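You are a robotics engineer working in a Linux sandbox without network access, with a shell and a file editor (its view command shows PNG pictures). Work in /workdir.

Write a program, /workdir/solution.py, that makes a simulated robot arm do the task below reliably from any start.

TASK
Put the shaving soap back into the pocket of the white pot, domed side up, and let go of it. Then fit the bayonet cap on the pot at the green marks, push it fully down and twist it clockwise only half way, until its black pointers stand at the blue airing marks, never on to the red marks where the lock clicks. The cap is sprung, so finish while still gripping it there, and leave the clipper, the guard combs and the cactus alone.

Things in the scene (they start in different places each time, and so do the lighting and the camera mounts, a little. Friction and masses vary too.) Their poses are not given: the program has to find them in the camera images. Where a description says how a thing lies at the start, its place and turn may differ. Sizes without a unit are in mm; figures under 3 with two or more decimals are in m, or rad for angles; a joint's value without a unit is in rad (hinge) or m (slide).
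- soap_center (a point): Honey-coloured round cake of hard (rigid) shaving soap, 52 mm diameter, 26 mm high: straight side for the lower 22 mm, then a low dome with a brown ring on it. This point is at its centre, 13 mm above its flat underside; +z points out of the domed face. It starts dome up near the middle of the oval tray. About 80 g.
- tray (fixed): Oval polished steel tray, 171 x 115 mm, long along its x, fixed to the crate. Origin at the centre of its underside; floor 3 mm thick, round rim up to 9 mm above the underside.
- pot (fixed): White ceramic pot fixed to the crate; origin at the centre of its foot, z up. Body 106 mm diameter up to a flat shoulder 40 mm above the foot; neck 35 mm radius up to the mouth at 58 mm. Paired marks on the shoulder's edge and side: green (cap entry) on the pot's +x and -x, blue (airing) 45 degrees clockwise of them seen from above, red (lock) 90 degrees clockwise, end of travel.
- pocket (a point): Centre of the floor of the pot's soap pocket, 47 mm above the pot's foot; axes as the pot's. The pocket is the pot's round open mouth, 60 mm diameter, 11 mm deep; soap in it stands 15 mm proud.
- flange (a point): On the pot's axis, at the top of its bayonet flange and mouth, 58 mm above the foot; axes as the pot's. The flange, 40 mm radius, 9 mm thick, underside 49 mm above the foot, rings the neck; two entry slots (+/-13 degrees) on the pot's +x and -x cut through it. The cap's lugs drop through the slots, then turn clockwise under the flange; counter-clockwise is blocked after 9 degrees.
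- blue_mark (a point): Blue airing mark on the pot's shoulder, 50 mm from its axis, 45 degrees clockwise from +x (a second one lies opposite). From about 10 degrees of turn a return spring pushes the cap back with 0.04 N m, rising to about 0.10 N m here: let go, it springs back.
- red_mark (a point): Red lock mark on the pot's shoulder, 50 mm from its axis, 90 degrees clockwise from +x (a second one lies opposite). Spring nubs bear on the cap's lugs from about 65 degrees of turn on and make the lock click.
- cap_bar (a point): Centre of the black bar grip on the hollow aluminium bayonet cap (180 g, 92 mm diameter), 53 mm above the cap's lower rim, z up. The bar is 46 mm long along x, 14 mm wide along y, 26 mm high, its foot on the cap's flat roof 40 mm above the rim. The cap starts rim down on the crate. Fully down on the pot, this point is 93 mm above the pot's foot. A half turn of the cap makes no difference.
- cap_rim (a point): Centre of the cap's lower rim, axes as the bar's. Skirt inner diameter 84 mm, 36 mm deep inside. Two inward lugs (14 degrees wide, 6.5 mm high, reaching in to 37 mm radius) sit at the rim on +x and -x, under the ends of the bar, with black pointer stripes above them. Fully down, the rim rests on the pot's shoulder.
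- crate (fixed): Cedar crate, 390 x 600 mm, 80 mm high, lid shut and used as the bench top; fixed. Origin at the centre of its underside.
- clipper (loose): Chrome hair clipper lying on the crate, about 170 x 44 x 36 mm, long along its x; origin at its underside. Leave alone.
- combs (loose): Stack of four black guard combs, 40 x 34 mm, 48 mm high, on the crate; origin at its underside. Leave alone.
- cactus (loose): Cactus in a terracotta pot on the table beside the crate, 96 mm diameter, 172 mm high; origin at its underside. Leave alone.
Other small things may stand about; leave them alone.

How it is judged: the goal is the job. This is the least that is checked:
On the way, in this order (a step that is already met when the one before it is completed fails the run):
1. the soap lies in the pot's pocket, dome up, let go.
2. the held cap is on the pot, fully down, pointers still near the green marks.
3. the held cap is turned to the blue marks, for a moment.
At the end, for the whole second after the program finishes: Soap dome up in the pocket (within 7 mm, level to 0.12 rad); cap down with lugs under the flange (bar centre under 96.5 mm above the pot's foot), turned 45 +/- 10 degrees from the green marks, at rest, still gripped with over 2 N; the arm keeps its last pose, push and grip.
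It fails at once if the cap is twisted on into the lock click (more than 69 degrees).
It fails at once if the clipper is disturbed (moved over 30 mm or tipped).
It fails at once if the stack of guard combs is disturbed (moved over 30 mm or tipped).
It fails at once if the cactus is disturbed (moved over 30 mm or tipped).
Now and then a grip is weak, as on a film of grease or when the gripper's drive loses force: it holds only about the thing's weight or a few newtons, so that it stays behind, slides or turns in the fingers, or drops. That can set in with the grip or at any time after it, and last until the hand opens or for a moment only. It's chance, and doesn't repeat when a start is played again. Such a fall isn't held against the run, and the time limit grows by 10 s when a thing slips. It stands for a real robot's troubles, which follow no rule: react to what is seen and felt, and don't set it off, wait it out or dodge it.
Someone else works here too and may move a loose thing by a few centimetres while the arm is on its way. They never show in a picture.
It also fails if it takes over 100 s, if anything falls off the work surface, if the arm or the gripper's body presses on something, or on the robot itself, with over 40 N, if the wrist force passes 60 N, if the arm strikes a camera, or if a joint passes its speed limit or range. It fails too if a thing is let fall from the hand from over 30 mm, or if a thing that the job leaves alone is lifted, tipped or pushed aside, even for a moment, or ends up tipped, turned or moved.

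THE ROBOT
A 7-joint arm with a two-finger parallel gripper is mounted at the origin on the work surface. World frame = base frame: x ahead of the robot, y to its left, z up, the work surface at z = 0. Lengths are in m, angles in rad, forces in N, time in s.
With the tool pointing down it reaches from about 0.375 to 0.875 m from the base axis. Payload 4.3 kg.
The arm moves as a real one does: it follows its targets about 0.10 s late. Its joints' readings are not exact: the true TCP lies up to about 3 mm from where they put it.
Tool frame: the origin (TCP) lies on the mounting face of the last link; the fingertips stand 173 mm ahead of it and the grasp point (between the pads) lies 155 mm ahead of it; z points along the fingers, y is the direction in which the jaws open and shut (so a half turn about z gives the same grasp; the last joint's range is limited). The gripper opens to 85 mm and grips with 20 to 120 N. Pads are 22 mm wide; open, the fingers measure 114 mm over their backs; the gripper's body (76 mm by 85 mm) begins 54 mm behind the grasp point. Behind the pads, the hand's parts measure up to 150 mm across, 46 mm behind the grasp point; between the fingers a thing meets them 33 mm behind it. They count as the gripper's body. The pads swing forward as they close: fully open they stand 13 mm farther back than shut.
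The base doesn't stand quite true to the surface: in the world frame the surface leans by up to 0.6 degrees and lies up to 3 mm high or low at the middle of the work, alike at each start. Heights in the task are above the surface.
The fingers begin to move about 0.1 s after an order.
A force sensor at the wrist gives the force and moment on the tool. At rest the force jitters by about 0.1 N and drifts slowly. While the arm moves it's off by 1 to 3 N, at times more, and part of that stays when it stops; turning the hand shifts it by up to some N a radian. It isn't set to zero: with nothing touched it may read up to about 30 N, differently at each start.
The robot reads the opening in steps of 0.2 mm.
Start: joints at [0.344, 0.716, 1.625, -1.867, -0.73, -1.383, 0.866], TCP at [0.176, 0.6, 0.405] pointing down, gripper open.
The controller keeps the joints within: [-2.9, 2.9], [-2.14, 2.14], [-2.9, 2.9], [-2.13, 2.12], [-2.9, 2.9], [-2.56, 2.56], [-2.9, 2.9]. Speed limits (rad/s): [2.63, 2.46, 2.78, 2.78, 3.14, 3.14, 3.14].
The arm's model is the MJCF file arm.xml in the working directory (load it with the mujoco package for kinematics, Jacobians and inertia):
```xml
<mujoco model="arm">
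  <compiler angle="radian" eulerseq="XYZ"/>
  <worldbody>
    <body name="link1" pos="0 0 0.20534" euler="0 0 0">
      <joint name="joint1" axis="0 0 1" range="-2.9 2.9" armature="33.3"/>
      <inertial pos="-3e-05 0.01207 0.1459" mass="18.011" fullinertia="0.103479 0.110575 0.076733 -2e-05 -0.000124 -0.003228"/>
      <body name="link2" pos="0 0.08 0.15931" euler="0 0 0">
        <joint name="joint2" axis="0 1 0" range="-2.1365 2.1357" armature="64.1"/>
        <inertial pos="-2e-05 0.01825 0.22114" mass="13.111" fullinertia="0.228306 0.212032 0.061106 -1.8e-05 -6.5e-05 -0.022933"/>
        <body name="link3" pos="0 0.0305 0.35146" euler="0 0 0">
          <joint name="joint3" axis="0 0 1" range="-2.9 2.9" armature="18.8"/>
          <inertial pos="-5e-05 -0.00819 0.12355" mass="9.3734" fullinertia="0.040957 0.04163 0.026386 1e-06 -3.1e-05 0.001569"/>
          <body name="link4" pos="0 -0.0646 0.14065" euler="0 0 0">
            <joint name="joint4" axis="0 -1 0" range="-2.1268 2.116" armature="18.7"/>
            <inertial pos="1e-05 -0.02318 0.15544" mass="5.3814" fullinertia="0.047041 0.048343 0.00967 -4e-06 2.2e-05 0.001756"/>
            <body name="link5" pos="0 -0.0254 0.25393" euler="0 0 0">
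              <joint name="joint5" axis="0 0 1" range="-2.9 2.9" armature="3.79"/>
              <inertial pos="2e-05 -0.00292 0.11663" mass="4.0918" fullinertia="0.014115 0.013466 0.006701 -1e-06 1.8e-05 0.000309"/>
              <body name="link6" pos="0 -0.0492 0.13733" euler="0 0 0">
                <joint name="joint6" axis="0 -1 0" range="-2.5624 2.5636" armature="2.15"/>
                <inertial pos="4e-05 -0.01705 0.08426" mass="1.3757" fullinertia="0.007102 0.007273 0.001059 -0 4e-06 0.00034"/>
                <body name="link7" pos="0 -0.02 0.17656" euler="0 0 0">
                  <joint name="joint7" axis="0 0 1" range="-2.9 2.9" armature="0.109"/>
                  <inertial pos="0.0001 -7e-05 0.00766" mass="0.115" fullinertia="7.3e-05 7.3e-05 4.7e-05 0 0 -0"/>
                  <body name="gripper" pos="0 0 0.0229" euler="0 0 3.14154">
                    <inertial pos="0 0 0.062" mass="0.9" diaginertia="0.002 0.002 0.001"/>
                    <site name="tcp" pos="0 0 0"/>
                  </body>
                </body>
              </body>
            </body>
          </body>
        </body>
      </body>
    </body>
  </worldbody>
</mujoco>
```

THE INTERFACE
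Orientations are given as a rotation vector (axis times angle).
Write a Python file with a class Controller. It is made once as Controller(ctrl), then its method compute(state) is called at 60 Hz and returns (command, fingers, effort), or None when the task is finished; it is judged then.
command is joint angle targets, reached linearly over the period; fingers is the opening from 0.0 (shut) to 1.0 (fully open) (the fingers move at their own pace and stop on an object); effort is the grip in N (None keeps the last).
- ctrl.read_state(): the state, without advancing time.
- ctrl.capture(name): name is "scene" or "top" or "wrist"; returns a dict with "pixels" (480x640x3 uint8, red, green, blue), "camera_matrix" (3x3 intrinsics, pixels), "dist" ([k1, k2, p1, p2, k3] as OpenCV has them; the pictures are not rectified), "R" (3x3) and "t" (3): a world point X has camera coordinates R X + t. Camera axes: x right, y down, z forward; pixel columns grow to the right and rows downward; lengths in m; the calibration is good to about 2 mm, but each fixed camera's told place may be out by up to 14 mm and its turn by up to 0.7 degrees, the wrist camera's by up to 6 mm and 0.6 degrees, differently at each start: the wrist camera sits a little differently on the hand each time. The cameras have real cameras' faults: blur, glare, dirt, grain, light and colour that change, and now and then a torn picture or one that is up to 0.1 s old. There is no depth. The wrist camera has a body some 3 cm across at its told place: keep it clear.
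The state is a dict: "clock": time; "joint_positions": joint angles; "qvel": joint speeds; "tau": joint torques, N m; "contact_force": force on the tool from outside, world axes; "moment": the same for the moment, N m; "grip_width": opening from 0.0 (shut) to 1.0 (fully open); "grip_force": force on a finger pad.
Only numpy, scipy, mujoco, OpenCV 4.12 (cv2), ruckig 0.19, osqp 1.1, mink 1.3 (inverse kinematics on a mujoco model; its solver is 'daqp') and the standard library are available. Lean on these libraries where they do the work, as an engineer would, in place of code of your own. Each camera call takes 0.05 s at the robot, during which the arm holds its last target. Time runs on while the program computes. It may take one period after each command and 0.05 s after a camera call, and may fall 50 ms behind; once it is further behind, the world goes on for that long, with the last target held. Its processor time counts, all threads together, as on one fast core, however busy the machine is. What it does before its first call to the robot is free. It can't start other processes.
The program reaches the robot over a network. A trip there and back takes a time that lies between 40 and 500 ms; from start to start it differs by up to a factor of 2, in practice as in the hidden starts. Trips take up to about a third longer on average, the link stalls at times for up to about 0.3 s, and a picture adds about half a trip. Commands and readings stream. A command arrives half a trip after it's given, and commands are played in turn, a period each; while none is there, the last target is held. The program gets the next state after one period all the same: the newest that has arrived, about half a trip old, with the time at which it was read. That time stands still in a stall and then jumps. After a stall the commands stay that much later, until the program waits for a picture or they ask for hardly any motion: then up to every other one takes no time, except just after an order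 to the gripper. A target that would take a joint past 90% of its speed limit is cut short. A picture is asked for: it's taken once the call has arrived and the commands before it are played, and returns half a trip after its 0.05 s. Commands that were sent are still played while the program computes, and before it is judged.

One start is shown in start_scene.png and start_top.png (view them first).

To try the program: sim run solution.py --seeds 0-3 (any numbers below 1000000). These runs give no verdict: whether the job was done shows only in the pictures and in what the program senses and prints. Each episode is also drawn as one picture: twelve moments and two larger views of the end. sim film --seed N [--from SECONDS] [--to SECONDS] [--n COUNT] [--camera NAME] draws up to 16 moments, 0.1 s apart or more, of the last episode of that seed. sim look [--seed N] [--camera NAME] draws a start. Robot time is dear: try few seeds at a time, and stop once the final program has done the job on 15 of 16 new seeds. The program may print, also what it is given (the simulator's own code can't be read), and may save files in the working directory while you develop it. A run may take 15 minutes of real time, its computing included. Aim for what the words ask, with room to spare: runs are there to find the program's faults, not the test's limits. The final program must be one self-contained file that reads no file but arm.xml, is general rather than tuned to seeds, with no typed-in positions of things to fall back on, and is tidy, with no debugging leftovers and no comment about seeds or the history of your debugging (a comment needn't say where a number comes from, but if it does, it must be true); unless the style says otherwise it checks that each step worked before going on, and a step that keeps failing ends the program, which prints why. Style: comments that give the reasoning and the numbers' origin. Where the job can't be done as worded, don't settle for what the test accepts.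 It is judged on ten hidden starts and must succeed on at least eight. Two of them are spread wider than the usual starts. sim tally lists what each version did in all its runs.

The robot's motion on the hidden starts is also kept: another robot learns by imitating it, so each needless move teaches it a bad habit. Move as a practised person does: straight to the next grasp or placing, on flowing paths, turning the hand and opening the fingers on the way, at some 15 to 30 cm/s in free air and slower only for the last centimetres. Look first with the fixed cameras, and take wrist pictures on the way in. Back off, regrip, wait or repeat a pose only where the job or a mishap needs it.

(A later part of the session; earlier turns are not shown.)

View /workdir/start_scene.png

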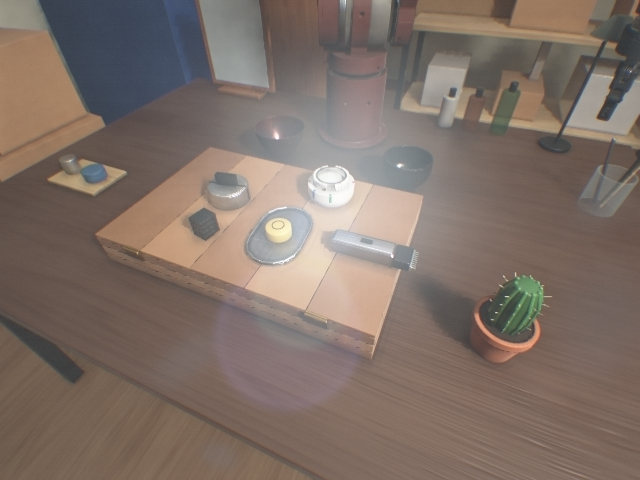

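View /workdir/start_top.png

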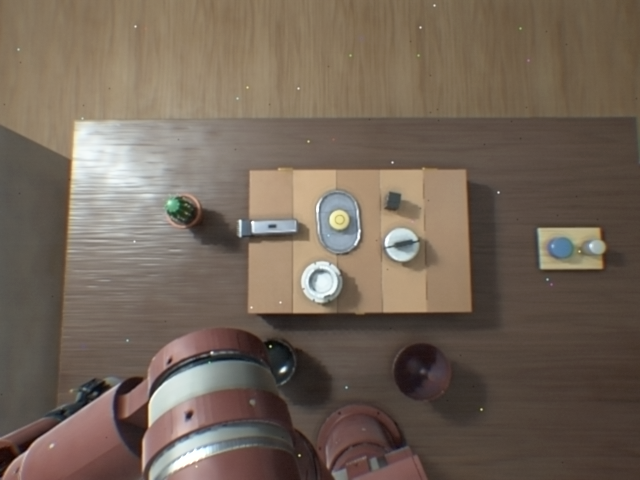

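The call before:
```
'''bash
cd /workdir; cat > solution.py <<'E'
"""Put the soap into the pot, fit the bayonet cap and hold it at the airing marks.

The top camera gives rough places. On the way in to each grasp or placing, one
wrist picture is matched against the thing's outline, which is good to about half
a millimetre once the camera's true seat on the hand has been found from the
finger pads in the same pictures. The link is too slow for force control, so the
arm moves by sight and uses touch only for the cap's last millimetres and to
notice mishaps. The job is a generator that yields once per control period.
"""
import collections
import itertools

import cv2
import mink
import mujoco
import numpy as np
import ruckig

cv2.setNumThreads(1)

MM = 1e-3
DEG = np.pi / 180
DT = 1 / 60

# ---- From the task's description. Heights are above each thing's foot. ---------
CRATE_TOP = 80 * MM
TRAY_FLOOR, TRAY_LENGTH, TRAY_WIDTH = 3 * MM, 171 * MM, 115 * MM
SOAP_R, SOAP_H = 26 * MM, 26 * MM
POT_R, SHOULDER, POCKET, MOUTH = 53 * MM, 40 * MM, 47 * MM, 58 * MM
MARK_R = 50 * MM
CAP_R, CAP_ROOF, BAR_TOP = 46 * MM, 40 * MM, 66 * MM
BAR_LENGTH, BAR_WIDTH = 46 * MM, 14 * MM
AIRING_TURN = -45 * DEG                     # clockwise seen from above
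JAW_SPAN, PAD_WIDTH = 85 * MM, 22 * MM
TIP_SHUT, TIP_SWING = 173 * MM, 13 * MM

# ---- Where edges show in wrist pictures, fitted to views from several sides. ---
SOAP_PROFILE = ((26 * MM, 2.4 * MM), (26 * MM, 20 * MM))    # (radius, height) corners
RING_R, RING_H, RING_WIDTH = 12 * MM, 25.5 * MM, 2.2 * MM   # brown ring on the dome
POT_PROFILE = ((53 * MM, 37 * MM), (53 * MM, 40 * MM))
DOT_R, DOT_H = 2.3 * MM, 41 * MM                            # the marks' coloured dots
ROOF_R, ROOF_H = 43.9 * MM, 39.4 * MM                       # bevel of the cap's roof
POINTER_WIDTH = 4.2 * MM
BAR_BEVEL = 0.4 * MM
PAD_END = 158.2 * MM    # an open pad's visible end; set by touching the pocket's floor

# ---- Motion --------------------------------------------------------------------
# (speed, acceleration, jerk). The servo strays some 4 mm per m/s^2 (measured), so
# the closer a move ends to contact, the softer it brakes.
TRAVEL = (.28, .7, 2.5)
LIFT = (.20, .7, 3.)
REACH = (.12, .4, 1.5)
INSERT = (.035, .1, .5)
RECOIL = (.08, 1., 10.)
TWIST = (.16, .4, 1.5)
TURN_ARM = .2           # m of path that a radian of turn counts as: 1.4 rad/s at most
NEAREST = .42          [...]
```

View /workdir/pics/m.png

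```text
10 True 0.197 [0.17 7.42 0.5  2.55 0.3  3.19]
11 True 0.23 [0.06 7.09 0.33 2.92 0.2  6.43]
12 True 0.304 [0.17 8.75 0.52 2.95 0.24 4.21]
13 True 0.31 [0.15 8.38 0.5  3.28 0.32 3.5 ]
14 True 0.173 [0.14 7.69 0.53 3.27 0.45 6.86]
15 True 0.265 [0.11 3.65 0.43 2.59 0.31 3.3 ]
16 True 0.216 [0.16 6.12 0.5  2.89 0.27 6.23]
17 True 0.183 [0.15 7.85 0.49 4.41 0.39 8.42]
18 True 0.182 [0.1  7.26 0.34 3.3  0.14 1.88]
19 True 0.168 [0.13 5.17 0.55 3.04 0.28 3.71]
20 True 0.188 [0.12 5.78 0.5  2.7  0.39 5.8 ]
21 True 0.203 [0.15 5.28 0.55 2.21 0.32 4.19]
22 True 0.318 [0.18 7.88 0.55 3.22 0.27 3.78]
23 True 0.181 [0.16 7.65 0.56 2.78 0.32 4.03]
24 True 0.243 [0.17 4.21 0.56 3.35 0.29 3.26]
25 True 0.179 [0.14 5.42 0.45 2.11 0.3  3.83]
26 True 0.192 [0.16 7.51 0.55 3.64 0.48 5.63]
27 True 0.301 [0.17 5.1  0.56 3.15 0.26 2.53]
28 True 0.305 [0.17 3.98 0.55 3.05 0.29 3.21]
29 True 0.299 [0.15 5.86 0.54 3.59 0.34 6.21]
30 True 0.257 [0.15 5.45 0.54 3.03 0.4  3.47]
31 True 0.188 [0.14 5.79 0.41 1.82 0.26 3.28]
32 True 0.305 [0.12 9.48 0.52 3.7  0.36 4.02]
33 True 0.216 [0.16 6.69 0.55 3.61 0.32 4.45]
```

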